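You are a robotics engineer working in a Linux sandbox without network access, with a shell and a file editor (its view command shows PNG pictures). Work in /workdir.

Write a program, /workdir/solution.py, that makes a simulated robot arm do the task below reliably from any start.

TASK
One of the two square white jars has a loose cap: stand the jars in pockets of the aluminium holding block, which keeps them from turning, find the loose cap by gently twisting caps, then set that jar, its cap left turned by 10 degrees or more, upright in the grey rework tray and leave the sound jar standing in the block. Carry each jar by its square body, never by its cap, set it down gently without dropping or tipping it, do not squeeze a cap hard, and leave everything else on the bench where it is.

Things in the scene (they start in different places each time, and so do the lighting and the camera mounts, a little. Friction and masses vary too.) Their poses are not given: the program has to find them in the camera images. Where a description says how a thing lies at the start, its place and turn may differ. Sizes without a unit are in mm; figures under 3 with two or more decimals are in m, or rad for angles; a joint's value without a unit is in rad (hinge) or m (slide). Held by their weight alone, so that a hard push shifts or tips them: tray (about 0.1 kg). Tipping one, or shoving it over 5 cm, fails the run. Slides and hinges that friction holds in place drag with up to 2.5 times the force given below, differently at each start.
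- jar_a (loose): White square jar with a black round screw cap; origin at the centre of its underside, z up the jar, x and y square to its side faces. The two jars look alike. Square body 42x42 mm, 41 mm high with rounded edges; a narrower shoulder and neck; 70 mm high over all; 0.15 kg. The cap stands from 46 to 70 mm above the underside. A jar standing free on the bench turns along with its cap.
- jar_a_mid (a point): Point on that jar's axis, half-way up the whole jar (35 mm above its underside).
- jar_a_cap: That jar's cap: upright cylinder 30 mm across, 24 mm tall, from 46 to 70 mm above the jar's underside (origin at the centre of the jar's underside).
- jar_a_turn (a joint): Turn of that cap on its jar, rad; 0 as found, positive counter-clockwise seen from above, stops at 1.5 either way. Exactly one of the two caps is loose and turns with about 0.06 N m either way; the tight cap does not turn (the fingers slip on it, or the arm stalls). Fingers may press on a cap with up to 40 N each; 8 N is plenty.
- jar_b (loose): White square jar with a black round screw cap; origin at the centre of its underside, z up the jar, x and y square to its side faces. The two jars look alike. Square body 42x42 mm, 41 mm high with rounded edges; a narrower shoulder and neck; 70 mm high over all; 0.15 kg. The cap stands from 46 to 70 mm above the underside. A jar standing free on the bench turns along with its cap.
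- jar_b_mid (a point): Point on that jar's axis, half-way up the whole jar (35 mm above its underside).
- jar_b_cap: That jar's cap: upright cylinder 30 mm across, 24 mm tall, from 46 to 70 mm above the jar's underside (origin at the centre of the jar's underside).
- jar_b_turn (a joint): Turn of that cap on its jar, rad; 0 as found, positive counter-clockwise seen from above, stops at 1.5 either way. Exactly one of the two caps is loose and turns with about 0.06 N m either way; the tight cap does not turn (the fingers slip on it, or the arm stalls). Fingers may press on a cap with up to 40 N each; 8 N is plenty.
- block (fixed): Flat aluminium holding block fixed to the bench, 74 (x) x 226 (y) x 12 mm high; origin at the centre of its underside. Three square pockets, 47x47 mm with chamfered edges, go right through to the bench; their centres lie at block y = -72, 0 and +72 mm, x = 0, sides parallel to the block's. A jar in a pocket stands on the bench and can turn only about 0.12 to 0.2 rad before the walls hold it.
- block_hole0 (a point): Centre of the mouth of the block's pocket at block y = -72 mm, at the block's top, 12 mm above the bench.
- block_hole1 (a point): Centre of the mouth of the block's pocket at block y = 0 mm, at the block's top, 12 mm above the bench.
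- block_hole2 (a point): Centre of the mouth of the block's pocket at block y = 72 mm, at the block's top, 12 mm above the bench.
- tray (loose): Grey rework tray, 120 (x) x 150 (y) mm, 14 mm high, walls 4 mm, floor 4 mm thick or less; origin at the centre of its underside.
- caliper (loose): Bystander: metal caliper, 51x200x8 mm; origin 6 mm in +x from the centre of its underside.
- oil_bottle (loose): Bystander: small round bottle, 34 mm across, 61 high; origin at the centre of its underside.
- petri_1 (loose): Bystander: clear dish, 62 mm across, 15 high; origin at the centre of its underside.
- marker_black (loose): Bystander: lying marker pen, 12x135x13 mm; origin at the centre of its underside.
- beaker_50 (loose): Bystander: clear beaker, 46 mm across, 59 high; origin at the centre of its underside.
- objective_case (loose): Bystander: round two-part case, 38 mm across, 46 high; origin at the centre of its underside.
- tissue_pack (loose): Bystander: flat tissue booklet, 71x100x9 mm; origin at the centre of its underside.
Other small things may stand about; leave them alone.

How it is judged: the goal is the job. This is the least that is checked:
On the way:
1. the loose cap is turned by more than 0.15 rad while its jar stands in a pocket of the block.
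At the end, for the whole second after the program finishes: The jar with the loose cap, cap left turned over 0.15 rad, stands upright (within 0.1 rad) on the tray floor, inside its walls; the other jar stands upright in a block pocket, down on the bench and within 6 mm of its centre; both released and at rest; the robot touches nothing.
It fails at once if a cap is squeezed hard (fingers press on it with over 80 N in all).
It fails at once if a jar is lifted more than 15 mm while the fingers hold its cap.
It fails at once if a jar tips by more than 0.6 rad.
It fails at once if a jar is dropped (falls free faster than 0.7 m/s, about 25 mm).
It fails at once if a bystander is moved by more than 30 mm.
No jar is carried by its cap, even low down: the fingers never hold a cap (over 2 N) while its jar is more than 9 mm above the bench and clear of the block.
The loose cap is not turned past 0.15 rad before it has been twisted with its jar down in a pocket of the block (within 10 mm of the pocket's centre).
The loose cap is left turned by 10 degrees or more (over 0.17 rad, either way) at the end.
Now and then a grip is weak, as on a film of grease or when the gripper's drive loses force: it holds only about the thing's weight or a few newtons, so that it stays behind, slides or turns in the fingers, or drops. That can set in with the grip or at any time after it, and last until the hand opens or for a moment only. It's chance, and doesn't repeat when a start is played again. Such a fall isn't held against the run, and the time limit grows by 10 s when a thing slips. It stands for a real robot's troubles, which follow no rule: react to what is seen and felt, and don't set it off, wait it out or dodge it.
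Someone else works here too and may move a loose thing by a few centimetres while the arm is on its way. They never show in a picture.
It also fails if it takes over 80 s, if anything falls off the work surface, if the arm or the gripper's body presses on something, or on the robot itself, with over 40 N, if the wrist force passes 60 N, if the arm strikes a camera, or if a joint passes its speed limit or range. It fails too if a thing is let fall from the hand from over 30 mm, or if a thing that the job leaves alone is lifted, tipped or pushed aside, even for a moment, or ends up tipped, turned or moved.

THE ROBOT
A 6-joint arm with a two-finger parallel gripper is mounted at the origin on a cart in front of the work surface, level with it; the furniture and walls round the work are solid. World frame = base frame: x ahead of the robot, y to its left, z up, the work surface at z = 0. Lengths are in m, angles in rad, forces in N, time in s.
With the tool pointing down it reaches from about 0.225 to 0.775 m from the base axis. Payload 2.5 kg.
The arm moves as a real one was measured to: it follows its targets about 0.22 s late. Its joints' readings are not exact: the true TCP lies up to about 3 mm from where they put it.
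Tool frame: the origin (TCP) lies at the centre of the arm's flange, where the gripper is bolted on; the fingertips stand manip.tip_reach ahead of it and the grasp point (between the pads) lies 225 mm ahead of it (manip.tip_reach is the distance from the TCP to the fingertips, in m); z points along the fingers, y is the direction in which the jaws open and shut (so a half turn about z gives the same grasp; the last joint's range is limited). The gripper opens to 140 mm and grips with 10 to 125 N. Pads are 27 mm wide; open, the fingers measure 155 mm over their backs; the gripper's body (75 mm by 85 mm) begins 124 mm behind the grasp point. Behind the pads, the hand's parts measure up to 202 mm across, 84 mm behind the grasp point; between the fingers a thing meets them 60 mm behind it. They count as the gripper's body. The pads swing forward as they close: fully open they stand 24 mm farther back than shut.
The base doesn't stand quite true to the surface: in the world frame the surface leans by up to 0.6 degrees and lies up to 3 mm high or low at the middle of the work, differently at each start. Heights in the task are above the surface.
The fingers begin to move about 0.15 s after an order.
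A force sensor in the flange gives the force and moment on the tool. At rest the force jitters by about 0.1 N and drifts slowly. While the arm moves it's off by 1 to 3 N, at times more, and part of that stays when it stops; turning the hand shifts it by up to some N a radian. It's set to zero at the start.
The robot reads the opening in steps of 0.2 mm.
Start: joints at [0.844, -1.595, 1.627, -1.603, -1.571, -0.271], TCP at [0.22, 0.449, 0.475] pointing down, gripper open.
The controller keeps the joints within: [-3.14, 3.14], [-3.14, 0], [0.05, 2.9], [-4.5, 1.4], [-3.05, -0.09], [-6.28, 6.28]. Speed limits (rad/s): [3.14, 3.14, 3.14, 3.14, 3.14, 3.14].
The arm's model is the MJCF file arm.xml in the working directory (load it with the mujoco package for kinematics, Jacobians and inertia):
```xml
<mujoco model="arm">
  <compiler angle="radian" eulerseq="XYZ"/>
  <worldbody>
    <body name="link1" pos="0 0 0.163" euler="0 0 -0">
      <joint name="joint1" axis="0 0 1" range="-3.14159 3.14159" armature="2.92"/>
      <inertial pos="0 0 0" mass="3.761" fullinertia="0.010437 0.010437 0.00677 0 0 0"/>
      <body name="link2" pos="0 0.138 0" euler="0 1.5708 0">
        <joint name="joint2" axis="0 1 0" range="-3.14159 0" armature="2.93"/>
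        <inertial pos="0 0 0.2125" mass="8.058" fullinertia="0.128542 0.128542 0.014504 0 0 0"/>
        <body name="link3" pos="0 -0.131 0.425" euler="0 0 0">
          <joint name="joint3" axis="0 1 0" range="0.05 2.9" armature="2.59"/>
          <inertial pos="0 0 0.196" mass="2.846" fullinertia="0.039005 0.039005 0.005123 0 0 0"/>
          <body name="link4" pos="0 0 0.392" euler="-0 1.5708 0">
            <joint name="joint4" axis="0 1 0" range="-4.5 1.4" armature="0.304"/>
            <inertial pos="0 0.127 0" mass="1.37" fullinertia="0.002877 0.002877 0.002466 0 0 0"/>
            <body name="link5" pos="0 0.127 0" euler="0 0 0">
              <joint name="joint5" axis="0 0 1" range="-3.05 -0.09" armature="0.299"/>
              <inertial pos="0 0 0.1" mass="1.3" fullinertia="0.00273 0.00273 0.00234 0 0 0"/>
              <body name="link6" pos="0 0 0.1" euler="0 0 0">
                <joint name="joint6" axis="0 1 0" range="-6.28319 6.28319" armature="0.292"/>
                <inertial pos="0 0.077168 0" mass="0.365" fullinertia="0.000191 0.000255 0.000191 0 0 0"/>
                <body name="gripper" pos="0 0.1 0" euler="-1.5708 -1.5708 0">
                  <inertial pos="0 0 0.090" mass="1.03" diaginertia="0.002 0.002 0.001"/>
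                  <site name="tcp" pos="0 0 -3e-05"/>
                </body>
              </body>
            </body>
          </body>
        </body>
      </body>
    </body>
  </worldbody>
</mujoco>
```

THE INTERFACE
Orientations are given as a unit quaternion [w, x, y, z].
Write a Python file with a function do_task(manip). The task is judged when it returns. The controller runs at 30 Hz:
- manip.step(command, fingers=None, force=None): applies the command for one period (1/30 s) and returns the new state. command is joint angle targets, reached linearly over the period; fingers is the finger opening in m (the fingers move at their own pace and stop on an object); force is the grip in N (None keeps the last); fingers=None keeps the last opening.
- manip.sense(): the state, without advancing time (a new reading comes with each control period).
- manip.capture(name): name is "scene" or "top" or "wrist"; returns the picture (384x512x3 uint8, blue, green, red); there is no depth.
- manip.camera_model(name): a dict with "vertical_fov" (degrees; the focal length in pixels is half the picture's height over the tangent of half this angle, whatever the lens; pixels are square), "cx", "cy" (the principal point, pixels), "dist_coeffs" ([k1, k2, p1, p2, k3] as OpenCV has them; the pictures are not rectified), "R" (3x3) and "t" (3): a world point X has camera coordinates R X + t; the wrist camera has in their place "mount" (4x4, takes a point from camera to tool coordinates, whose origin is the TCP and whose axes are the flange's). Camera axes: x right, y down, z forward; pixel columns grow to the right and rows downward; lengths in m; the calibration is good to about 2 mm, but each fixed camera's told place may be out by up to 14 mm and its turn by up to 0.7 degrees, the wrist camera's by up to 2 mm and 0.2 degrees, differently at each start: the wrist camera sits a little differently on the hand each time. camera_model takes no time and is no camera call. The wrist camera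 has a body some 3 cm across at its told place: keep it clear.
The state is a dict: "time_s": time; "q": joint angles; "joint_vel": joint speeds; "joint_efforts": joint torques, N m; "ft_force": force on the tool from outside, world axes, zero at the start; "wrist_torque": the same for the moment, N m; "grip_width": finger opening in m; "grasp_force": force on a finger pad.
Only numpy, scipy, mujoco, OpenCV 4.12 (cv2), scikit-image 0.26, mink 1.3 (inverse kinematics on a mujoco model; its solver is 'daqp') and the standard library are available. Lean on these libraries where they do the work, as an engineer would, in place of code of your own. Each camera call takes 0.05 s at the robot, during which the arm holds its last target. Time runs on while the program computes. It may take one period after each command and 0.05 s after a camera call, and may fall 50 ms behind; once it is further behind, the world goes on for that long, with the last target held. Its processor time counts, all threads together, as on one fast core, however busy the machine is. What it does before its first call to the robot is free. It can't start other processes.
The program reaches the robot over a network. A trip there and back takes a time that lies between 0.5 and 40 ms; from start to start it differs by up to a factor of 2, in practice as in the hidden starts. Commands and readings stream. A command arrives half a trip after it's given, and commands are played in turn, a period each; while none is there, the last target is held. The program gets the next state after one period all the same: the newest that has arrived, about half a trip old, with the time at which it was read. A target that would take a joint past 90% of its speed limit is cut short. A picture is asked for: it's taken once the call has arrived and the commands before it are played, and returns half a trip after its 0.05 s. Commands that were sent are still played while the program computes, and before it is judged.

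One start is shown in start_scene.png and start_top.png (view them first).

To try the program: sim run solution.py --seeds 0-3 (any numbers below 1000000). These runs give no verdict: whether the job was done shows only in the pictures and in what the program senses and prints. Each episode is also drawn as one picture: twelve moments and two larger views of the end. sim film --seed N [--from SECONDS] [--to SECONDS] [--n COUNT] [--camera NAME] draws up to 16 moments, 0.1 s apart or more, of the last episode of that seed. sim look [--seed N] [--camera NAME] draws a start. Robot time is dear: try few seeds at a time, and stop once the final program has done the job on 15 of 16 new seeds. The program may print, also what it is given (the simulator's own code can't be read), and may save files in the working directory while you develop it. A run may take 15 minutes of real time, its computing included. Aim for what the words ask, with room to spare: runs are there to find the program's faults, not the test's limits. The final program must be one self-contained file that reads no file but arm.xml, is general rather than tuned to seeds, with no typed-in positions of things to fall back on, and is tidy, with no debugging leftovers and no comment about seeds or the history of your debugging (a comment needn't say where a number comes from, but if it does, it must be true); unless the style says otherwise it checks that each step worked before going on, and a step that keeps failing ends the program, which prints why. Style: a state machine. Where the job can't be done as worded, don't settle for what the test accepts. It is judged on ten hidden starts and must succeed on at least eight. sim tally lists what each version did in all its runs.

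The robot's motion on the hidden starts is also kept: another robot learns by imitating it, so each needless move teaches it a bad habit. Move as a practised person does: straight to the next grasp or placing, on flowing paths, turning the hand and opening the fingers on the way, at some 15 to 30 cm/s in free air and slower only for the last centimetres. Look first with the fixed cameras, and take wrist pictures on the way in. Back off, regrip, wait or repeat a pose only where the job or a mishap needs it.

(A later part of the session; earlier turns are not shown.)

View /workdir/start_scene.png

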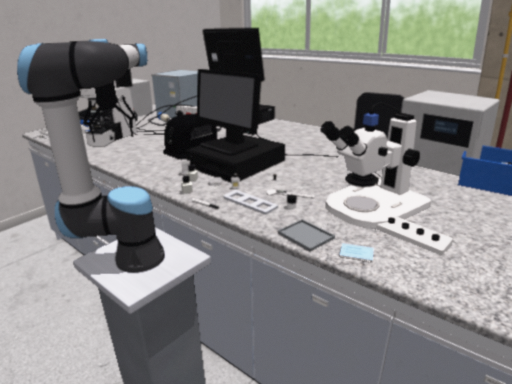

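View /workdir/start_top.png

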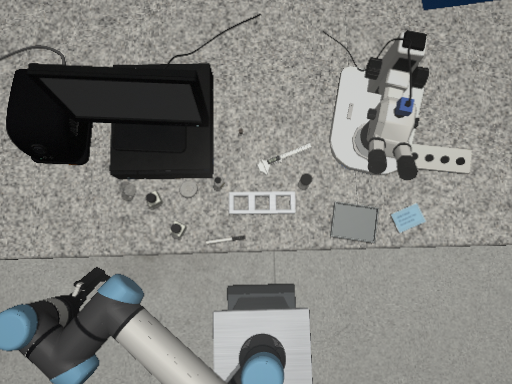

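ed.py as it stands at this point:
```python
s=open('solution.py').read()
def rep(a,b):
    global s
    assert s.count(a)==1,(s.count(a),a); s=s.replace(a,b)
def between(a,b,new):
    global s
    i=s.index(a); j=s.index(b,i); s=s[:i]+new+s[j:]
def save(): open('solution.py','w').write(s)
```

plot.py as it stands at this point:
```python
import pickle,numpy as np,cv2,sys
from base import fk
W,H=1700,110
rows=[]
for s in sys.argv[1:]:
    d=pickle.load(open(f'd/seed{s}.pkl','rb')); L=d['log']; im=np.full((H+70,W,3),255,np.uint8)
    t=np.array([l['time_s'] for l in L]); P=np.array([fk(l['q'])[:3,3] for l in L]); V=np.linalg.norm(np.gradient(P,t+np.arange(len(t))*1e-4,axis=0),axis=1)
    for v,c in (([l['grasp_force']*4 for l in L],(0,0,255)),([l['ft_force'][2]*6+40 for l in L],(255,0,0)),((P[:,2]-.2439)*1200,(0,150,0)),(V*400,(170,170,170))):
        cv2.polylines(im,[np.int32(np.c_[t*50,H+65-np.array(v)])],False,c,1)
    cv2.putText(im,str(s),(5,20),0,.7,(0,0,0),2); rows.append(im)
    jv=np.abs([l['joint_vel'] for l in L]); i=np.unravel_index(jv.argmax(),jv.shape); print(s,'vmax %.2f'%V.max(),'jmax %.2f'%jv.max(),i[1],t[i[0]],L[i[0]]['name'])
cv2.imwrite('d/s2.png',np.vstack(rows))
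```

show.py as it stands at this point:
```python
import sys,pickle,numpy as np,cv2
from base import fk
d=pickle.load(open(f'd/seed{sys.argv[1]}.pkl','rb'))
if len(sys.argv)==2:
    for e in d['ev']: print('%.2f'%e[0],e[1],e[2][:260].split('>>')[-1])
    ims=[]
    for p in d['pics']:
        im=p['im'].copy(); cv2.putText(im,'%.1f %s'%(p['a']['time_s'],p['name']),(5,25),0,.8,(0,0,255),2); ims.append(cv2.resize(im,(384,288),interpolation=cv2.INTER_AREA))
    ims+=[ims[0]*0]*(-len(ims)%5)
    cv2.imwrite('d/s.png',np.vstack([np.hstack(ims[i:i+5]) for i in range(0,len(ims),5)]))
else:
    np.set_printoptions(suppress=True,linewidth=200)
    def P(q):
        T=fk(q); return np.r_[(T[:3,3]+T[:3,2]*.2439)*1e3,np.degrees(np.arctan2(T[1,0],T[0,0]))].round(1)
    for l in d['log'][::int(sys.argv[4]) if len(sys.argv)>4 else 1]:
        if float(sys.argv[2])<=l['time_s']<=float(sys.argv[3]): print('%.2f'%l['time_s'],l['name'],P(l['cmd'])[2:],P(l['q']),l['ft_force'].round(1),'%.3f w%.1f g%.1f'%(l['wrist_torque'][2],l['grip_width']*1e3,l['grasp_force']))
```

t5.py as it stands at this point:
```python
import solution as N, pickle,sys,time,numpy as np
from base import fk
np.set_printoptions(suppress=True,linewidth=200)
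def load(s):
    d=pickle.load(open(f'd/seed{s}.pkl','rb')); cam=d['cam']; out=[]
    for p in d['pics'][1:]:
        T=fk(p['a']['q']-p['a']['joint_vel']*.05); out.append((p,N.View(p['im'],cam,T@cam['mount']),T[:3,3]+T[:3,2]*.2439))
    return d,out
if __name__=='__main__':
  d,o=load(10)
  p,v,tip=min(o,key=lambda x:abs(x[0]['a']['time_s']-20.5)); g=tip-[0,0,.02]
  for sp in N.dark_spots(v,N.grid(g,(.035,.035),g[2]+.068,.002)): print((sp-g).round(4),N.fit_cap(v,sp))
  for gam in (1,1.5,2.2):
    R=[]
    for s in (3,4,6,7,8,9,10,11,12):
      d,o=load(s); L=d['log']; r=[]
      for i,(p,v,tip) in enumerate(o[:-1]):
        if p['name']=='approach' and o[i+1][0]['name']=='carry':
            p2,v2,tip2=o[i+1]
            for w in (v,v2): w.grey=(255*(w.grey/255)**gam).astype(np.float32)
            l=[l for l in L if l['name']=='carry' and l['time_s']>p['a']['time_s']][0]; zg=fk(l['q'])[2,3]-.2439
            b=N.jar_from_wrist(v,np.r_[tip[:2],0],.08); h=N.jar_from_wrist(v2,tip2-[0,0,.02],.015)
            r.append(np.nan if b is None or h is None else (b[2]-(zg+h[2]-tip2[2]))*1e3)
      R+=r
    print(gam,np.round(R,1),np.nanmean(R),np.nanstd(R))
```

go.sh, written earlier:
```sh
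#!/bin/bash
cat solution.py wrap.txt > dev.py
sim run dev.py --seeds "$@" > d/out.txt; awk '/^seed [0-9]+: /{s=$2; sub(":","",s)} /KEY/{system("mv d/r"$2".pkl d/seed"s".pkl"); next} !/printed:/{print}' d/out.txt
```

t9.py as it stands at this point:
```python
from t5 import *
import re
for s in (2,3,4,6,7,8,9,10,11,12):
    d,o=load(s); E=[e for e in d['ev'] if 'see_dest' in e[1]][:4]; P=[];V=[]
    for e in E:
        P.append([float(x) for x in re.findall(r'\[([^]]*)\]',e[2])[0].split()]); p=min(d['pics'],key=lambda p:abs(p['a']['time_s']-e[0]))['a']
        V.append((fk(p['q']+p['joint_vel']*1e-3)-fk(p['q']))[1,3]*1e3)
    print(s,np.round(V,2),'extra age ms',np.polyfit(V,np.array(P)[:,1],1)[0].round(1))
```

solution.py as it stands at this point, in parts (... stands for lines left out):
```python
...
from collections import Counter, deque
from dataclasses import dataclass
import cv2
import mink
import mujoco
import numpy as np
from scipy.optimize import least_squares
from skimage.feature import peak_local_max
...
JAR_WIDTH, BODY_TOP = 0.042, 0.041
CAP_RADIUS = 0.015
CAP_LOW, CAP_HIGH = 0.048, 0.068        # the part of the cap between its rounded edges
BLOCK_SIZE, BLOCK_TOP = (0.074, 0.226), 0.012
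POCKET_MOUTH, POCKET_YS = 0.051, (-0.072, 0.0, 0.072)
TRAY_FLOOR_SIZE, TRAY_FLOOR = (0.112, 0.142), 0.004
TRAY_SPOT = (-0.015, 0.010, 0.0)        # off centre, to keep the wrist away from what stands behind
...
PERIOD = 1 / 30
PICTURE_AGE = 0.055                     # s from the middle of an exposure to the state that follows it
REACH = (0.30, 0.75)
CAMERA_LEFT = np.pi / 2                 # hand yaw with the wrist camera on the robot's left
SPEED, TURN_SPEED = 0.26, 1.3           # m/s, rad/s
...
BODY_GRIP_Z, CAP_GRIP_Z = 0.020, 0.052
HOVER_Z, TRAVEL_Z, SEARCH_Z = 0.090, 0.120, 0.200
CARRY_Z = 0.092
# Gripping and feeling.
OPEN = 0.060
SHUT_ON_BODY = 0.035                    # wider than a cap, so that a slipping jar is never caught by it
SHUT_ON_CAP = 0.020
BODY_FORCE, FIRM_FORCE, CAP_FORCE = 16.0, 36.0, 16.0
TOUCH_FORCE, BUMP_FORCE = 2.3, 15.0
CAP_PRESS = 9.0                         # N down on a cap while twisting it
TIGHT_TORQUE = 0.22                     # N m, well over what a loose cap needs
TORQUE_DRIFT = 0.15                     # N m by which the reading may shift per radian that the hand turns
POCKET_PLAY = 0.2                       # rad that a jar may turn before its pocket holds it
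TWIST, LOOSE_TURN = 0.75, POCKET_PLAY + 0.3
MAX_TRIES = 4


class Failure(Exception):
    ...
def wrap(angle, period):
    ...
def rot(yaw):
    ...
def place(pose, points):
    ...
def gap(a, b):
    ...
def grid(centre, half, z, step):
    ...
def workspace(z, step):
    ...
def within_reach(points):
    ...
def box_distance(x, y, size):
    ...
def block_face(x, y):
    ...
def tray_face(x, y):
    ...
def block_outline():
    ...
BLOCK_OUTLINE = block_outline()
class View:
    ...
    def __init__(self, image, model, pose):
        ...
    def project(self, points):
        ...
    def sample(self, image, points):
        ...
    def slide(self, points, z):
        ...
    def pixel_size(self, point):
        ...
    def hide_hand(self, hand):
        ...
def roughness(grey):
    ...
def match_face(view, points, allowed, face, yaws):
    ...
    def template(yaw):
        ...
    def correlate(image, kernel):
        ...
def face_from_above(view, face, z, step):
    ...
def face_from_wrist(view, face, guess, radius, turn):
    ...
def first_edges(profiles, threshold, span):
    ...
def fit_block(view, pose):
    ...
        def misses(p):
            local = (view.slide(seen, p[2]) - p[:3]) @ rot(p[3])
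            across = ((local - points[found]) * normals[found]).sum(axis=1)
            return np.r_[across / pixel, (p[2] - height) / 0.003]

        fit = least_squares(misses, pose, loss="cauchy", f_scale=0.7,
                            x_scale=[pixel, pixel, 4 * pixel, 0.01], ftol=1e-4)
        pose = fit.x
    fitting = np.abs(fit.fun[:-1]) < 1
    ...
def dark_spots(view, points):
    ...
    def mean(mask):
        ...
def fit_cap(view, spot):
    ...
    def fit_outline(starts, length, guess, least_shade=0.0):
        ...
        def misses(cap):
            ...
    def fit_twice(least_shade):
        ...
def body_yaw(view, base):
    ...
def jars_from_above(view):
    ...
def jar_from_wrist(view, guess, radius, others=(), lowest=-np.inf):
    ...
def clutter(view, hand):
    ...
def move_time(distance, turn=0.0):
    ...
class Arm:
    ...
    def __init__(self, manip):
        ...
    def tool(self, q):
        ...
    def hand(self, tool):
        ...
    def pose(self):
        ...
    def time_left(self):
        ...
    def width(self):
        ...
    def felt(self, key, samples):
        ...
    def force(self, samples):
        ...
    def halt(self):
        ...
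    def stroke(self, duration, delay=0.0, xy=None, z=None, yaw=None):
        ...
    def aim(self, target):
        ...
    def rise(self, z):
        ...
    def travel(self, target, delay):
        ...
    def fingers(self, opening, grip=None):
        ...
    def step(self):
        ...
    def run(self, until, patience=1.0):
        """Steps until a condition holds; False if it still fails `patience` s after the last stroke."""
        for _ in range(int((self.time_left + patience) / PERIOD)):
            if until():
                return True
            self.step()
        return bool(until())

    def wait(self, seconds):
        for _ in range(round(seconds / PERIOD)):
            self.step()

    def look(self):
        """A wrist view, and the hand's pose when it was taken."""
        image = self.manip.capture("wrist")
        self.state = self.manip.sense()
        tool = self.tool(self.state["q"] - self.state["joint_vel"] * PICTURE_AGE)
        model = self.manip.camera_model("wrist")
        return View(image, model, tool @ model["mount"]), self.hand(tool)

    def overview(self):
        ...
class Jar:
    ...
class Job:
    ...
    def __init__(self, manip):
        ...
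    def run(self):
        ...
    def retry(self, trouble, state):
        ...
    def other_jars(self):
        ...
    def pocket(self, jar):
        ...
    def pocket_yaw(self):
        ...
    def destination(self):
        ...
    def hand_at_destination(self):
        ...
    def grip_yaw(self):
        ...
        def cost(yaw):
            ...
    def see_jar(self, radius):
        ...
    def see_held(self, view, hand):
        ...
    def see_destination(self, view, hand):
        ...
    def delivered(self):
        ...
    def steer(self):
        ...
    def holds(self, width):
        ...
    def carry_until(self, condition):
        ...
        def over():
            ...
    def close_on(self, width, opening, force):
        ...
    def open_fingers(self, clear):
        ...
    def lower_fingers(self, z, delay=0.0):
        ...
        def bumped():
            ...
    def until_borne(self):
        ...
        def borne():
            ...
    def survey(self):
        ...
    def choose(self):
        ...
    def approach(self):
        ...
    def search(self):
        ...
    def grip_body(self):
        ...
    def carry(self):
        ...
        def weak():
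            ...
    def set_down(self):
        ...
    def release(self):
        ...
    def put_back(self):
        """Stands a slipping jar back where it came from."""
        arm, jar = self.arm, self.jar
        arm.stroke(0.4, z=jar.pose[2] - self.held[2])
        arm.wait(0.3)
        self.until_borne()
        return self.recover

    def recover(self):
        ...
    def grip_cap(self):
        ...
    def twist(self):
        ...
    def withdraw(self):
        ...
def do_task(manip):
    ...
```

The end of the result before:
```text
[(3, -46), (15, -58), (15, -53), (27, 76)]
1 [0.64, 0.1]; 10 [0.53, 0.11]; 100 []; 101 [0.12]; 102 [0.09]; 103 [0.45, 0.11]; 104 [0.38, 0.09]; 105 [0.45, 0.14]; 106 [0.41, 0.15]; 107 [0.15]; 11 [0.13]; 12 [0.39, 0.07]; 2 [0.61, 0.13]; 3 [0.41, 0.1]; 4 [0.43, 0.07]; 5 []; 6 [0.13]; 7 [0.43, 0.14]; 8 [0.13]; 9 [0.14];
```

```bash
cd /workdir; python - <<'E'
from ed import *
rep("TIGHT_TORQUE = 0.22","TIGHT_TORQUE = 0.25")
rep('''        arm.stroke(0.4, z=jar.pose[2] - self.held[2])
        arm.wait(0.3)
        self.until_borne()
''','''        arm.stroke(0.4, z=jar.pose[2] - self.held[2])
        arm.run(lambda: arm.time_left < 0.1 or not self.holds(JAR_WIDTH))
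        self.until_borne()
''')
between("    def wait(self","    def look(self","")
save()
E
./go.sh 100,108-114 | grep -v drawn; python plot.py 100 108 109 110 111 112 113 114 >/dev/null
```

View /workdir/d/s2.png

```text
seed 100: ran (22.86 s, 0.42 s of it while the program computed)
  peaks (forces smoothed over 0.04 s; joint_speed as a share of its limit): {'wrist_N': 32.38, 'joint_speed': 0.35}
    16.2 s: the cap in pocket 1 is loose
    done: the jar with the loose cap is in the tray, and the sound one is in the block
    scores [0.4, 0.67, 0.59, 0.39, 0.57] twisted [0.0, 0.66] touch [4.7, 3.9, 4.2]
seed 108: ran (25.33 s, 0.48 s of it while the program computed)
  peaks (forces smoothed over 0.04 s; joint_speed as a share of its limit): {'wrist_N': 17.32, 'joint_speed': 0.35}; upsets: ['jar_a was moved 27 mm at 1.5 s']
    15.7 s: the cap in pocket 1 is tight
    18.8 s: the cap in pocket 0 is loose
    done: the jar with the loose cap is in the tray, and the sound one is in the block
    scores [0.39, 0.67, 0.68, 0.37, 0.61] twisted [0.68, 0.07] touch [1.6, 1.3, 0.1]
seed 109: ran (25.33 s, 0.45 s of it while the program computed)
  peaks (forces smoothed over 0.04 s; joint_speed as a share of its limit): {'wrist_N': 49.01, 'joint_speed': 0.45}
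    16.2 s: the cap in pocket 1 is loose
    20.9 s: the jar caught on an edge
    22.0 s: the jar caught on an edge
    23.0 s: the jar caught on an edge
    stopped: the jar caught on an edge, 4 times
seed 110: ran (23.92 s, 0.46 s of it while the program computed)
  peaks (forces smoothed over 0.04 s; joint_speed as a share of its limit): {'wrist_N': 18.11, 'joint_speed': 0.35}
    16.9 s: the cap in pocket 1 is loose
    done: the jar with the loose cap is in the tray, and the sound one is in the block
    scores [0.48, 0.65, 0.66, 0.39, 0.6] twisted [0.0, 0.65] touch [0.1, 0.6, -0.6]
seed 111: ran (22.97 s, 0.43 s of it while the program computed)
  peaks (forces smoothed over 0.04 s; joint_speed as a share of its limit): {'wrist_N': 16.99, 'joint_speed': 0.57}
    16.5 s: the cap in pocket 1 is loose
    done: the jar with the loose cap is in the tray, and the sound one is in the block
    scores [0.45, 0.68, 0.56, 0.35, 0.52] twisted [0.0, 0.66] touch [2.3, 2.2, 3.9]
seed 112: ran (24.78 s, 0.45 s of it while the program computed)
  peaks (forces smoothed over 0.04 s; joint_speed as a share of its limit): {'wrist_N': 21.28, 'joint_speed': 0.59}
    10.3 s: the jar slipped as it was lifted
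    18.0 s: the cap in pocket 1 is loose
    done: the jar with the loose cap is in the tray, and the sound one is in the block
    scores [0.38, 0.69, 0.61, 0.4, 0.64] twisted [0.0, 0.66] touch [3.2, -4.4, 2.8, 3.1]
seed 113: ran (25.7 s, 0.47 s of it while the program computed)
  peaks (forces smoothed over 0.04 s; joint_speed as a share of its limit): {'wrist_N': 16.36, 'joint_speed': 0.48}
    15.7 s: the cap in pocket 1 is tight
    18.9 s: the cap in pocket 0 is loose
    done: the jar with the loose cap is in the tray, and the sound one is in the block
    scores [0.45, 0.68, 0.67, 0.42, 0.55] twisted [0.68, 0.03] touch [0.9, -0.8, -1.2]
seed 114: ran (27.3 s, 0.42 s of it while the program computed)
  peaks (forces smoothed over 0.04 s; joint_speed as a share of its limit): {'wrist_N': 16.43, 'joint_speed': 0.65}
    3.4 s: the jar slipped as it was lifted
    17.7 s: the cap in pocket 1 is tight
    20.9 s: the cap in pocket 0 is loose
    done: the jar with the loose cap is in the tray, and the sound one is in the block
    scores [0.4, 0.65, 0.66, 0.42, 0.57] twisted [0.68, 0.06] touch [8.5, 1.0, 1.1, 3.0]
8 run
```

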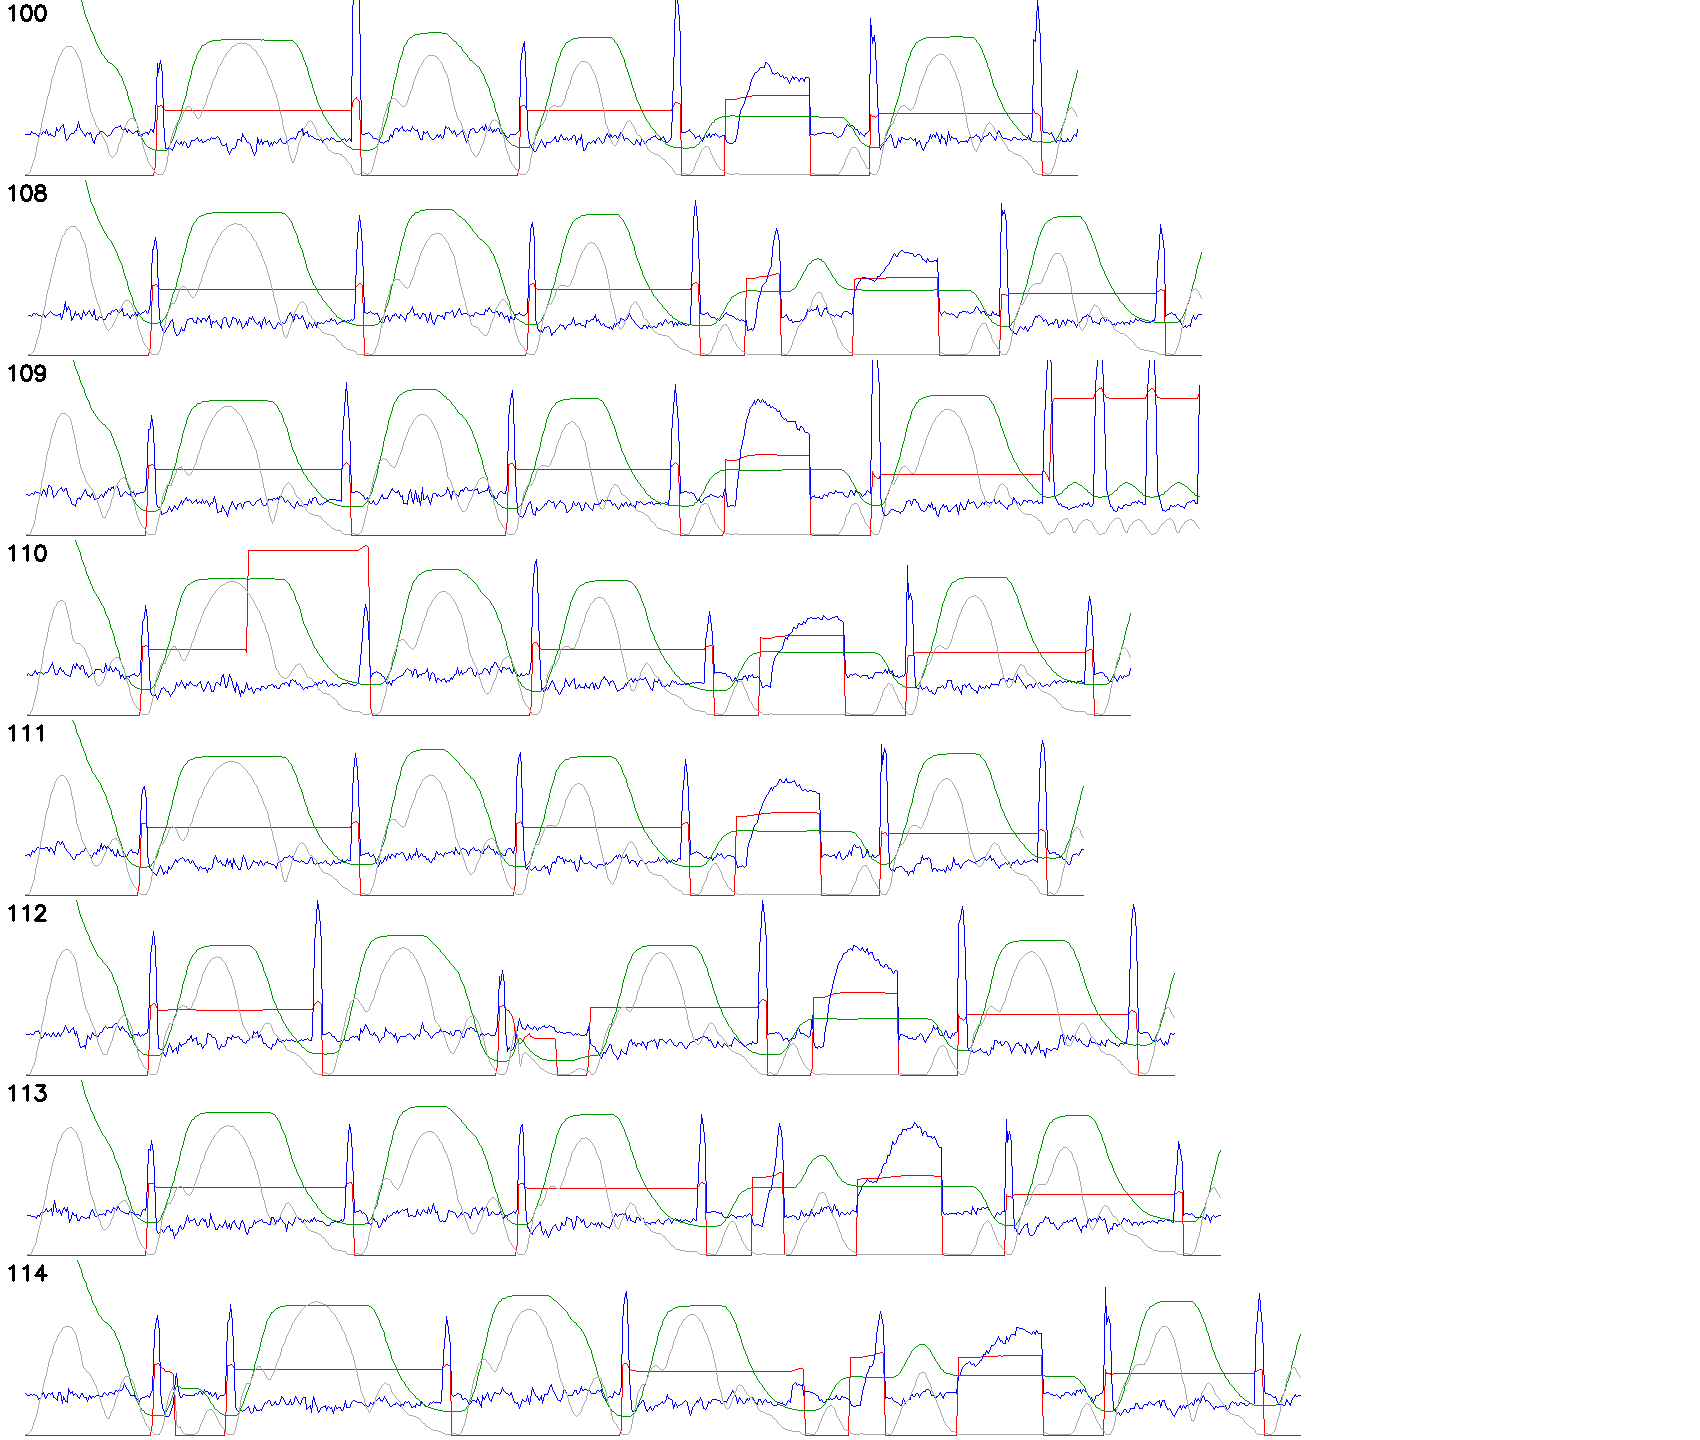

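```bash
cd /workdir; python show.py 100 | grep -E 'see|borne'; python show.py 109 16.4 17.9 2;  python show.py 109 20.3 21.2; python show.py 109
```

View /workdir/d/s.png

```text
1.68    see_jar True [479.  391.2  -3.1  74. ] hand [432.9 381.6 138.   80.9] goal [471.9 367.9  90.   82. ]
2.11    see_jar True [479.  393.1  -0.6  72. ] hand [474.  381.5  96.7  77.5] goal [479.  391.2  90.   74. ]
3.49    see_held True [ -0.8  -1.5 -19.4]
5.58    see_held True [ -0.7  -1.4 -19.2]
5.58    see_destination True [494.2  -6.8  10.5 -18.9] hand [466.5 -53.  112.4  70. ]
6.26    see_held True [ -0.8  -1.5 -19.1]
6.26    see_destination True [494.4  -4.4   9.3 -18.9] hand [469.9 -74.5  73.1  71.1]
7.06    until_borne 0.004710410062346272 [-6.8  1.5 20.8]
7.31    see_jar True [471.5 -72.7   2.3  70. ] hand [470.  -71.4  20.6  71.2] goal [469.9 -71.4  21.1  71.2]
9.03    see_jar True [434.3 241.1  -7.7  82. ] hand [439.7 187.3 114.3  85.3] goal [432.9 233.6  88.5  86. ]
9.38    see_jar True [434.4 241.3   2.   84. ] hand [434.4 232.3  97.4  84.2] goal [434.3 241.1  88.5  82. ]
10.77    see_held True [ -0.3  -1.6 -21.2]
12.02    see_held True [ -0.2  -1.5 -21. ]
12.02    see_destination True [494.6  -7.1   8.8 -19. ] hand [486.3  33.5 114.8  71.9]
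12.63    see_held True [ -0.3  -1.4 -21.4]
12.63    see_destination True [494.1  -4.6   9.6 -19. ] hand [493.6  -6.1  75.6  71. ]
13.47    until_borne 0.0038626602967009767 [-2.4  1.3 10. ]
13.72    see_jar True [494.5  -4.3   1.9  72. ] hand [492.8  -3.8  22.4  71. ] goal [492.8  -3.8  22.8  71. ]
17.77    see_held True [ -0.1  -1.5 -21.7]
19.26    see_held True [  0.3  -1.4 -20.9]
19.26    see_destination True [ 433.2 -311.8    2.5   10. ] hand [ 419.6 -274.8  115.    99.2]
19.84    see_held True [  0.3  -1.4 -21.1]
19.84    see_destination True [ 433.2 -311.8    2.5   10. ] hand [ 415.1 -305.4   80.1  100. ]
20.68    until_borne 0.004168182594501038 [-2.4  3.9 15.9]
20.93    see_jar True [ 416.8 -304.6    7.5    4. ] hand [ 415.4 -305.2   27.3  100. ] goal [ 415.4 -305.2   27.7  100. ]
16.42 twist [ 54.4 133.3] [444.6  68.   54.4 136.9] [ 0.5 -1.9 -0.6] 0.071 w60.0 g0.0
16.48 twist [ 54.4 129.8] [444.6  68.1  54.4 136.2] [ 0.8 -2.   0. ] 0.091 w60.0 g0.0
16.55 twist [ 54.4 125.7] [444.6  68.   54.4 134.6] [ 0.5 -1.7 -0.2] 0.072 w60.0 g0.0
16.62 twist [ 54.4 121.2] [444.6  68.   54.4 132.3] [ 0.7 -1.5  0.4] 0.089 w60.0 g0.0
16.68 twist [ 54.4 116.5] [444.6  68.   54.4 129.2] [ 0.9 -2.2  0.2] 0.086 w60.0 g0.0
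16.75 grip_body [ 52.6 112. ] [444.6  68.   54.4 125.5] [ 0.9 -1.9  0.4] 0.068 w60.0 g0.0
16.82 grip_body [ 48.  107.9] [444.6  68.   54.2 121.5] [ 1.1 -1.8  0.5] 0.075 w60.0 g0.0
16.88 grip_body [ 41.7 104.4] [444.7  68.   53.  117.3] [-0.4 -2.  -0. ] 0.064 w60.0 g0.0
16.95 grip_body [ 35.  101.8] [444.7  68.   50.3 113.2] [ 0.7 -1.6 -0.4] 0.062 w60.0 g0.0
17.02 grip_body [ 28.9 100.4] [444.8  68.   46.3 109.4] [ 1.1 -1.1  0.8] 0.050 w60.0 g0.0
17.08 grip_body [ 24.7 100.2] [444.8  68.   41.2 106.2] [ 0.1 -1.5 -0. ] 0.045 w60.0 g0.0
17.15 grip_body [ 23.5 100.2] [444.7  68.   35.9 103.9] [ 0.4 -1.9  0.4] 0.037 w60.0 g0.0
17.22 grip_body [ 23.5 100.2] [444.6  68.   31.3 102.4] [-0.5 -1.7  0.3] 0.039 w60.0 g0.0
17.28 grip_body [ 23.5 100.2] [444.5  68.   28.1 101.5] [ 0.1 -1.1  0. ] 0.047 w60.0 g0.0
17.35 grip_body [ 23.5 100.2] [444.6  68.   26.2 100.9] [-0.6 -1.4  0.7] 0.041 w60.0 g0.0
17.42 grip_body [ 23.5 100.2] [444.5  68.   25.  100.6] [ 0.5 -1.5  0.3] 0.045 w50.0 g0.0
17.48 carry [ 24.2 100.2] [444.2  68.   24.6 100.4] [-13.7  -0.2  25.4] -0.285 w43.6 g14.7
17.55 carry [ 29.3 100.2] [444.2  68.   24.6 100.3] [-14.6  -0.3  26.2] -0.220 w43.6 g14.2
17.62 carry [ 38.4 100.2] [444.   68.   25.  100.3] [-5.3 -2.9  0.1] -0.094 w43.1 g15.2
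17.68 carry [ 50.3 100.2] [444.   68.1  27.3 100.3] [-1.4 -1.2 -3.4] -0.004 w43.1 g15.2
17.75 carry [ 63.9 100.2] [444.   68.1  32.7 100.2] [-1.5 -0.8 -3.3] -0.004 w43.1 g15.2
17.87 carry [ 78.  100.2] [444.7  68.   47.4 100.2] [ 0.4 -2.5 -2.4] 0.058 w43.1 g15.2
20.31 set_down [46.3 85. ] [ 427.6 -309.8   60.4   85. ] [-0.3 -0.8 -1. ] 0.020 w43.1 g15.2
20.34 set_down [45. 85.] [ 427.5 -309.8   57.8   85. ] [-0.5 -0.9 -1.5] 0.016 w43.1 g15.2
20.38 set_down [43.6 85. ] [ 427.5 -309.8   55.5   85. ] [-0.5 -0.7 -1.2] 0.025 w43.1 g15.2
20.41 set_down [42. 85.] [ 427.5 -309.8   53.3   85. ] [-0.4 -0.9 -1.7] 0.021 w43.1 g15.2
20.44 set_down [40.3 85. ] [ 427.5 -309.8   51.3   85. ] [-0.9 -1.  -1.4] 0.035 w43.1 g15.2
20.48 set_down [38.6 85. ] [ 427.5 -309.9   49.5   85. ] [-0.4 -0.8 -1. ] 0.033 w43.1 g15.2
20.51 set_down [36.9 85. ] [ 427.5 -309.9   47.7   85. ] [-0.5 -0.6 -0.9] 0.033 w43.1 g15.2
20.54 set_down [35.3 85. ] [ 427.5 -309.9   46.    85. ] [ 0.2 -0.6 -1.2] 0.016 w43.1 g15.2
20.57 set_down [33.9 85. ] [ 427.5 -309.9   44.3   85. ] [-0.2 -0.5 -1. ] 0.020 w43.1 g15.2
20.61 set_down [32.5 85. ] [ 427.5 -309.9   42.6   85. ] [-0.5 -1.1 -0.8] 0.021 w43.1 g15.2
20.64 set_down [31.4 85. ] [ 427.5 -309.9   40.9   85. ] [ 0.3 -1.3 -1.1] 0.033 w43.1 g15.2
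20.68 set_down [30.5 85. ] [ 427.5 -309.9   39.3   85. ] [-0.1 -0.4 -1.4] 0.039 w43.1 g15.2
20.71 set_down [30. 85.] [ 427.5 -309.9   37.8   85. ] [-0.2 -1.  -1.1] 0.010 w43.1 g15.2
20.74 set_down [29.7 85. ] [ 427.5 -309.9   36.3   85. ] [-0.4 -0.6 -0.9] 0.028 w43.1 g15.2
20.77 set_down [29.5 85. ] [ 427.5 -309.9   35.    85. ] [-0.3 -0.4 -1.4] 0.015 w43.1 g15.2
20.81 set_down [29.2 85. ] [ 427.5 -309.9   33.8   85. ] [-0.3 -0.2 -1.2] 0.019 w43.1 g15.2
20.84 set_down [29. 85.] [ 427.4 -309.9   32.8   85. ] [-0.3 -0.5 -1.4] 0.015 w43.1 g15.2
20.88 set_down [28.7 85. ] [ 427.4 -309.8   32.    85. ] [-2.1  1.9  9.3] -0.010 w43.1 g16.1
20.96 set_down [32.4 85. ] [ 427.9 -310.5   31.6   85. ] [-5.7  3.1 23.3] -0.085 w43.1 g15.0
20.99 set_down [33.5 85. ] [ 428.  -310.7   31.4   85. ] [-4.   2.1 22.9] -0.078 w43.0 g13.5
21.02 set_down [35.1 85. ] [ 428.2 -310.8   31.7   85. ] [-3.8  2.7 22.1] -0.009 w41.6 g32.6
21.06 set_down [37.1 85. ] [ 428.1 -310.7   31.8   85. ] [-0.4 -1.5  9.2] -0.017 w41.5 g33.5
21.09 set_down [39.3 85. ] [ 427.9 -310.5   32.    85. ] [ 0.1 -1.2 -0.1] 0.039 w41.3 g34.1
21.18 set_down [41.6 85. ] [ 427.4 -309.8   33.6   85. ] [ 0.5 -1.1 -1.6] 0.030 w41.3 g34.2
0.00 survey 
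0.00    survey  [array([407.3, 366.7,   0. ,  10. ]), array([382.9, 281.3,   0. ,  36. ])] [435.  45.  12.   5.] [ 435. -345.    4.   -5.]
0.00 choose 
0.00 approach 
1.48    see_jar True [414.4 393.4   0.7  14. ] hand [366.8 385.9 144.7  96.2] goal [407.3 366.7  90.  100. ]
1.93    see_jar True [415.7 393.4  -1.3  14. ] hand [410.2 384.1  98.1 102.4] goal [414.4 393.4  90.  104. ]
1.93 grip_body 
2.97 carry 
3.33    see_held True [  1.5  -3.3 -19.2]
5.17    see_held True [  1.   -3.3 -20.4]
5.17    see_destination True [444.6  68.7  13.4   4.7] hand [440.   12.5 111.7  95.2]
5.17 set_down 
5.83    see_held True [  1.3  -3.3 -19.7]
5.83    see_destination True [444.7  68.3  14.6   4.5] hand [447.1  -5.7  76.8  94.7]
6.86    until_borne 0.0016374565895302048 [-2.2 -0.8  9.5]
6.86 release 
7.11    see_jar True [450.7  -3.8   3.8   4. ] hand [447.3  -5.1  23.6  94.6] goal [447.2  -5.1  23.9  94.6]
7.11 choose 
7.11 approach 
8.86    see_jar True [389.8 307.3  -0.3  38. ] hand [401.6 260.3 117.1 124.6] goal [392.5 305.   91.4 126. ]
9.14    see_jar True [389.9 308.7   0.6  38. ] hand [393.6 297.4 104.1 126.4] goal [389.8 307.3  91.4 128. ]
9.14 grip_body 
10.18 carry 
10.53    see_held True [  0.9  -3.5 -20.8]
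11.78    see_held True [  0.8  -3.4 -21.5]
11.78    see_destination True [444.2  68.9  15.4   4.6] hand [438.2 101.8 113.6  96.2]
11.78 set_down 
12.33    see_held True [  1.1  -3.4 -20.4]
12.33    see_destination True [444.4  68.2  14.9   4.5] hand [441.5  68.2  83.   94.6]
13.43    until_borne 0.0010751159423273912 [-3.5 -0.7 10.1]
13.43 release 
13.68    see_jar True [444.6  68.    3.5   4. ] hand [441.2  66.8  24.1  94.5] goal [441.2  66.8  24.4  94.5]
13.68 choose 
13.68 grip_cap 
14.52 twist 
16.68    twist loose twisted 0.67
16.68 grip_body 
17.45 carry 
17.80    see_held True [  0.1  -3.3 -20.9]
19.52    see_held True [  0.1  -3.  -21.6]
19.52    see_destination True [ 444.6 -321.3    5.4   -5. ] hand [ 432.3 -274.2  116.6   85.3]
19.52 set_down 
20.11    see_held True [  0.2  -3.  -21.4]
20.11    see_destination True [ 444.6 -321.3    5.4   -5. ] hand [ 427.9 -309.7   80.4   85. ]
20.88    until_borne 0.005143245785779224 [-2.1  1.9  9.3]
20.93    see_held True [  0.3  -3.  -21.2]
20.93 set_down 
21.14    see_held True [  0.4  -3.1 -21.2]
21.14    see_destination True [ 444.6 -321.3    5.4   -5. ] hand [ 427.4 -309.9   32.6   85. ]
21.91    until_borne 0.005172274320415796 [-3.5  3.  18. ]
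21.96    see_held True [  0.4  -3.  -21.2]
21.96 set_down 
22.18    see_held True [  0.4  -3.1 -21.3]
22.18    see_destination True [ 444.6 -321.3    5.4   -5. ] hand [ 427.5 -310.2   32.5   85. ]
22.94    until_borne 0.0050845983650095045 [-4.   2.9 17.2]
22.99    see_held True [  0.4  -3.  -21.2]
22.99 set_down 
23.22    see_held True [  0.4  -3.1 -21.2]
23.22    see_destination True [ 444.6 -321.3    5.4   -5. ] hand [ 427.4 -310.1   32.7   85. ]
23.98    until_borne 0.005186963666181585 [-3.4  3.8 18.3]
24.03    see_held True [  0.4  -3.  -21.2]
```

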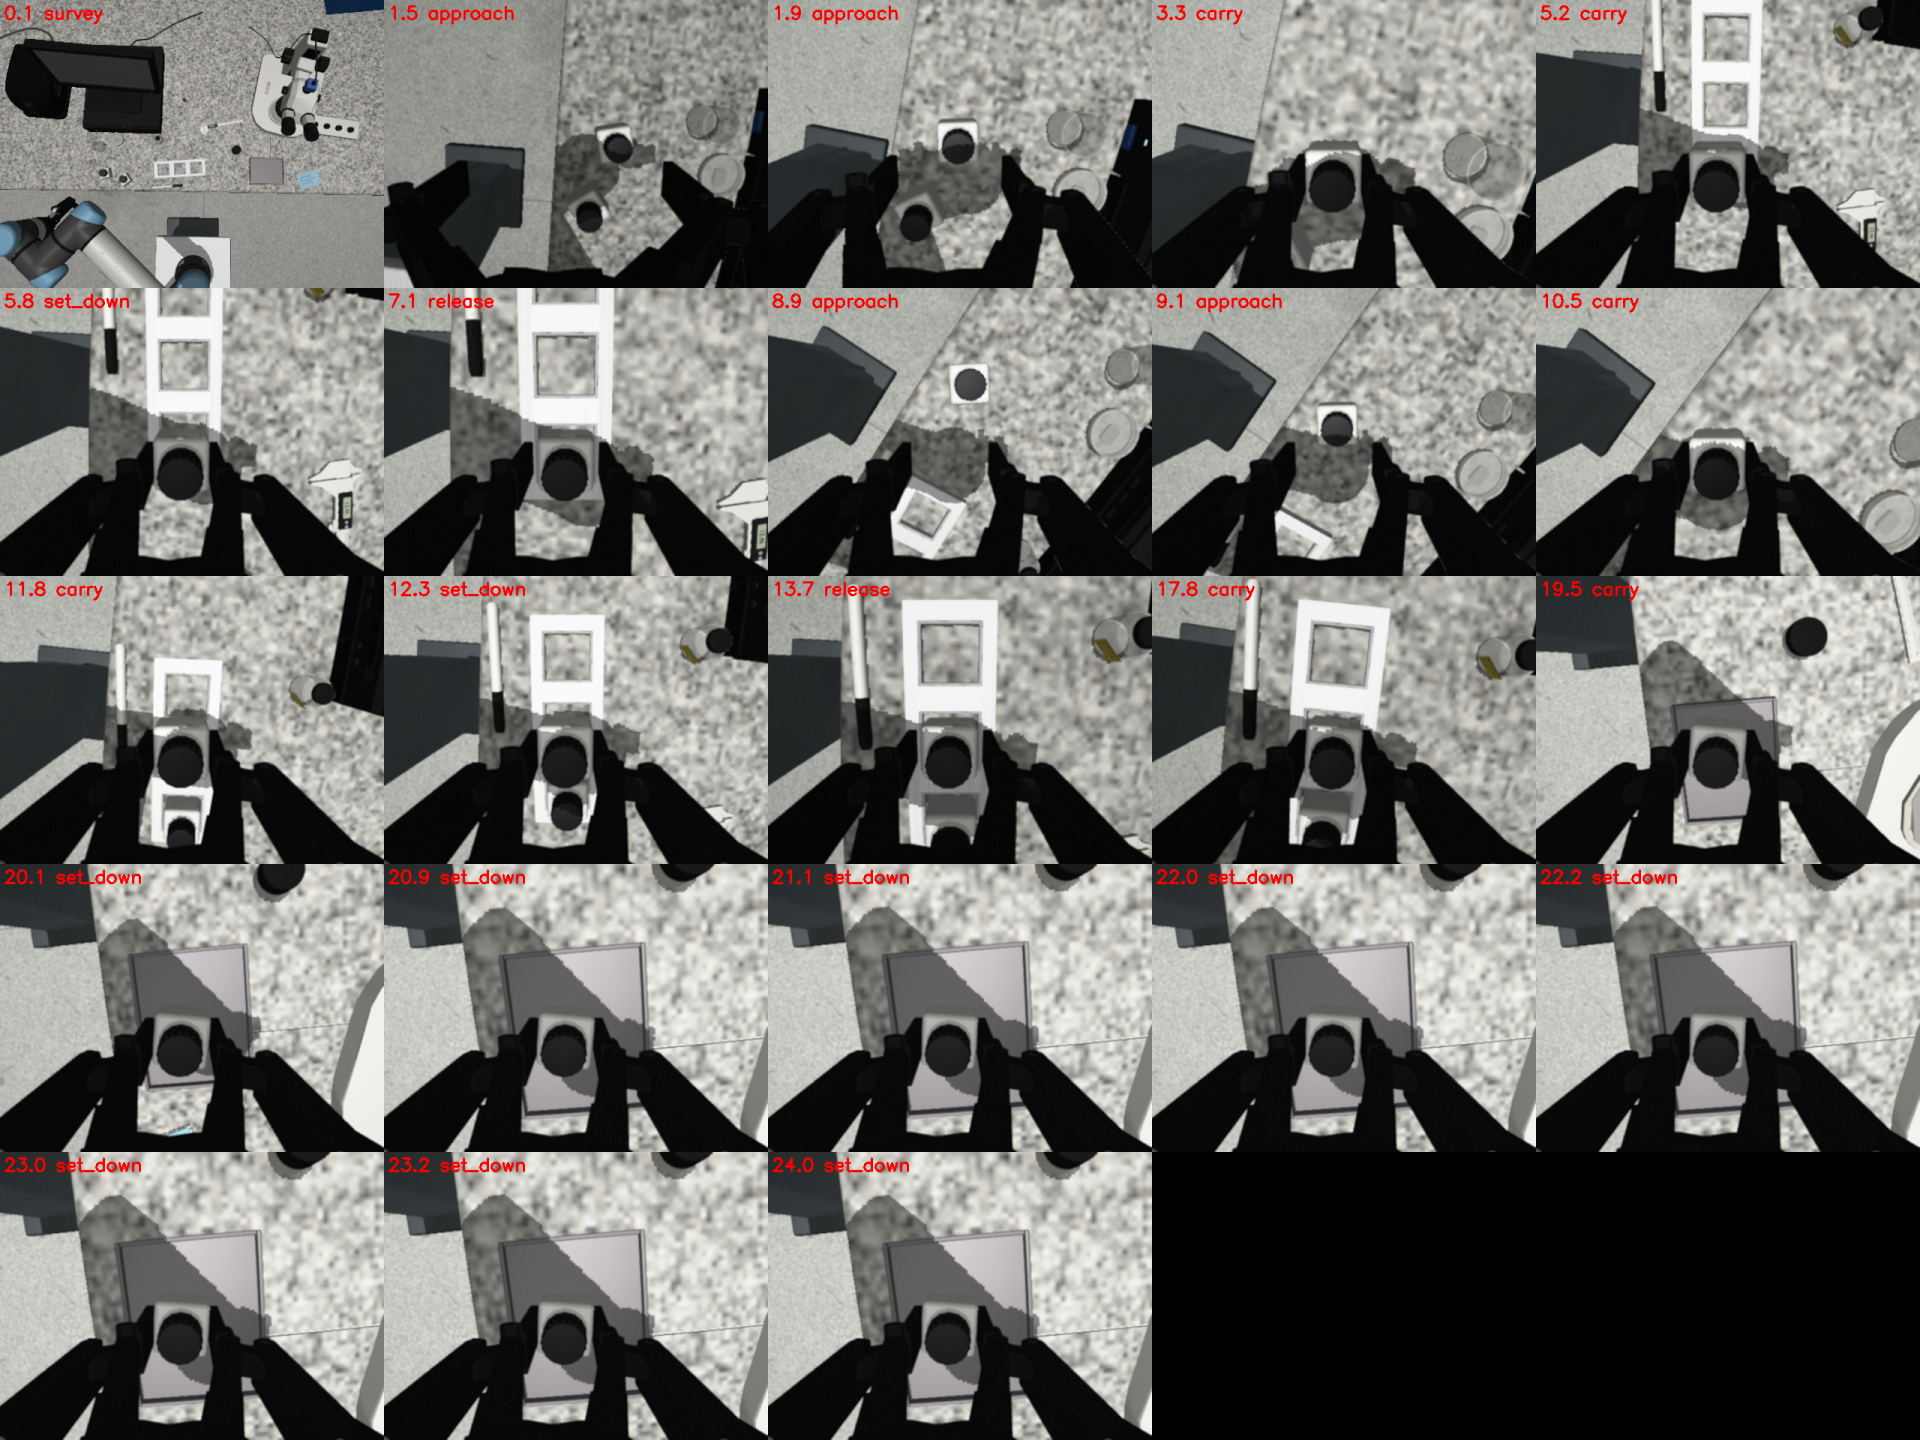

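```bash
cd /workdir; cp solution.py old.py; python - <<'E'
from ed import *
rep('''            return np.r_[across / pixel, (p[2] - height) / 0.003]

        fit = least_squares(misses, pose, loss="cauchy", f_scale=0.7,
                            x_scale=[pixel, pixel, 4 * pixel, 0.01], ftol=1e-4)
        pose = fit.x
    fitting = np.abs(fit.fun[:-1]) < 1''','''            return np.r_[(across - p[4]) / pixel, (p[2] - height) / 0.003, p[4] / 0.001]

        # The fifth unknown is how far glare or blur seems to move all edges outward.
        fit = least_squares(misses, np.r_[pose, 0], loss="cauchy", f_scale=0.7,
                            x_scale=[pixel, pixel, 4 * pixel, 0.01, pixel], ftol=1e-4)
        pose = fit.x[:4]
    fitting = np.abs(fit.fun[:-2]) < 1''')
save()
E
cat > t12.py <<'E'
from t5 import *
import re, old as O
num=lambda t,k=0:np.array([float(x) for x in re.findall(r'\[([^]]*)\]',t)[k].split()])
A=[]
for s in [7,8,9,12,100,101,103,104,105,106,108,109,110,111,113]:
    d,o=load(s); ev=d['ev']; E=[e for e in ev if 'see_dest' in e[1]][:4]; L=d['log']
    Z=lambda t:fk(min(L,key=lambda l:abs(l['time_s']-t))['q'])[2,3]*1e3-243.9
    H=lambda t,after=False:num(([e for e in ev if 'see_held' in e[1] and e[0]>t][0] if after else [e for e in ev if 'see_held' in e[1] and e[0]<=t][-1])[2])[2]
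    felt=[Z(e[0])+H(e[0]) for e in ev if 'borne' in e[1] or 'touch' in e[1]]
    pick=[Z(e[0])+H(e[0],True) for e in ev if e[1]=='carry']
    r=[]
    for M in (O,N):
      for e in E[:2]:
        pose=num(e[2])/[1e3,1e3,1e3,57.3]
        p,v,tip=min(o,key=lambda x:abs(x[0]['a']['time_s']-e[0])); T=fk(p['a']['q']-p['a']['joint_vel']*.055); v=N.View(p['im'],d['cam'],T@d['cam']['mount']); v.hide_hand(np.r_[T[:3,3]+T[:3,2]*.2439,np.arctan2(T[1,0],T[0,0])])
        r.append(felt[0]-(M.fit_block(v,pose)[2]*1e3-12))
    J=[num(e[2]) for e in ev if 'see_jar' in e[1]]; y0,y1,y2=J[1][1],J[2][1],J[-1][1]
    ext=felt[0]+(felt[0]-pick[0])/(y1-y0)*(y2-y1)
    p,v,tip=[x for x in o if x[0]['name']=='carry'][-1]; T=fk(p['a']['q']); b=N.jar_from_wrist(v,tip-[0,0,.02],.015)
    A.append(r+[felt[0]-pick[0],felt[1]-felt[0],felt[2]-felt[0],felt[2]-ext,np.degrees(N.wrap(N.body_yaw(v,b)-np.arctan2(T[1,0],T[0,0]),np.pi/2))]); print(s,np.round(A[-1],1))
print(np.mean(A,0).round(1),np.std(A,0).round(1),sep='\n')
E
python t12.py
```

```text
7 [ 0.1  1.6  0.8  1.8 -3.3  1.   2.6  3.7 -1.4]
8 [ 0.9  1.3  2.6  2.3  0.8 -0.4  3.9  3.4 -1. ]
9 [ 3.3  3.3  3.1  2.9  1.7 -1.5  4.1  3.1  0.1]
12 [ 0.9  0.2  1.4  0.5  2.9 -1.1  4.   2.8  0. ]
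100 [ 3.6  4.7  2.7  4.1  0.9 -0.6  4.7  4.2 -3.2]
101 [ 1.7  1.4  2.5  1.4  3.1  1.7  4.6  3.5 -5.1]
103 [ 2.2  2.4  3.2  3.   0.5 -0.2  3.   2.8 -5.6]
104 [ 1.1  0.6  2.3  2.4 -2.3  0.4  3.3  4.4 -1.8]
105 [ 2.3  2.4  2.4  2.3  0.7  0.2  4.3  4.  -0.3]
106 [ 1.7  2.2  1.7  1.8 -1.3  0.4  2.8  3.3 -1.2]
108 [ 1.3  1.5  2.1  2.  -1.8  0.4  2.8  3.5 -5. ]
109 [ 2.7  1.6  3.4  2.2  3.6 -0.2  6.4  7.  -5.3]
110 [ 0.6  0.1  0.2  1.2  0.   0.3  2.8  2.8 -1. ]
111 [ 3.4  2.3  3.4  1.9  3.  -0.7  4.4  3.3 -4.7]
113 [-0.5  1.   0.9  3.5 -1.   0.6  3.2  3.7 -7.1]
[ 1.7  1.8  2.2  2.2  0.5  0.   3.8  3.7 -2.8]
[1.2 1.2 1.  0.9 2.1 0.8 1.  1.  2.3]
```

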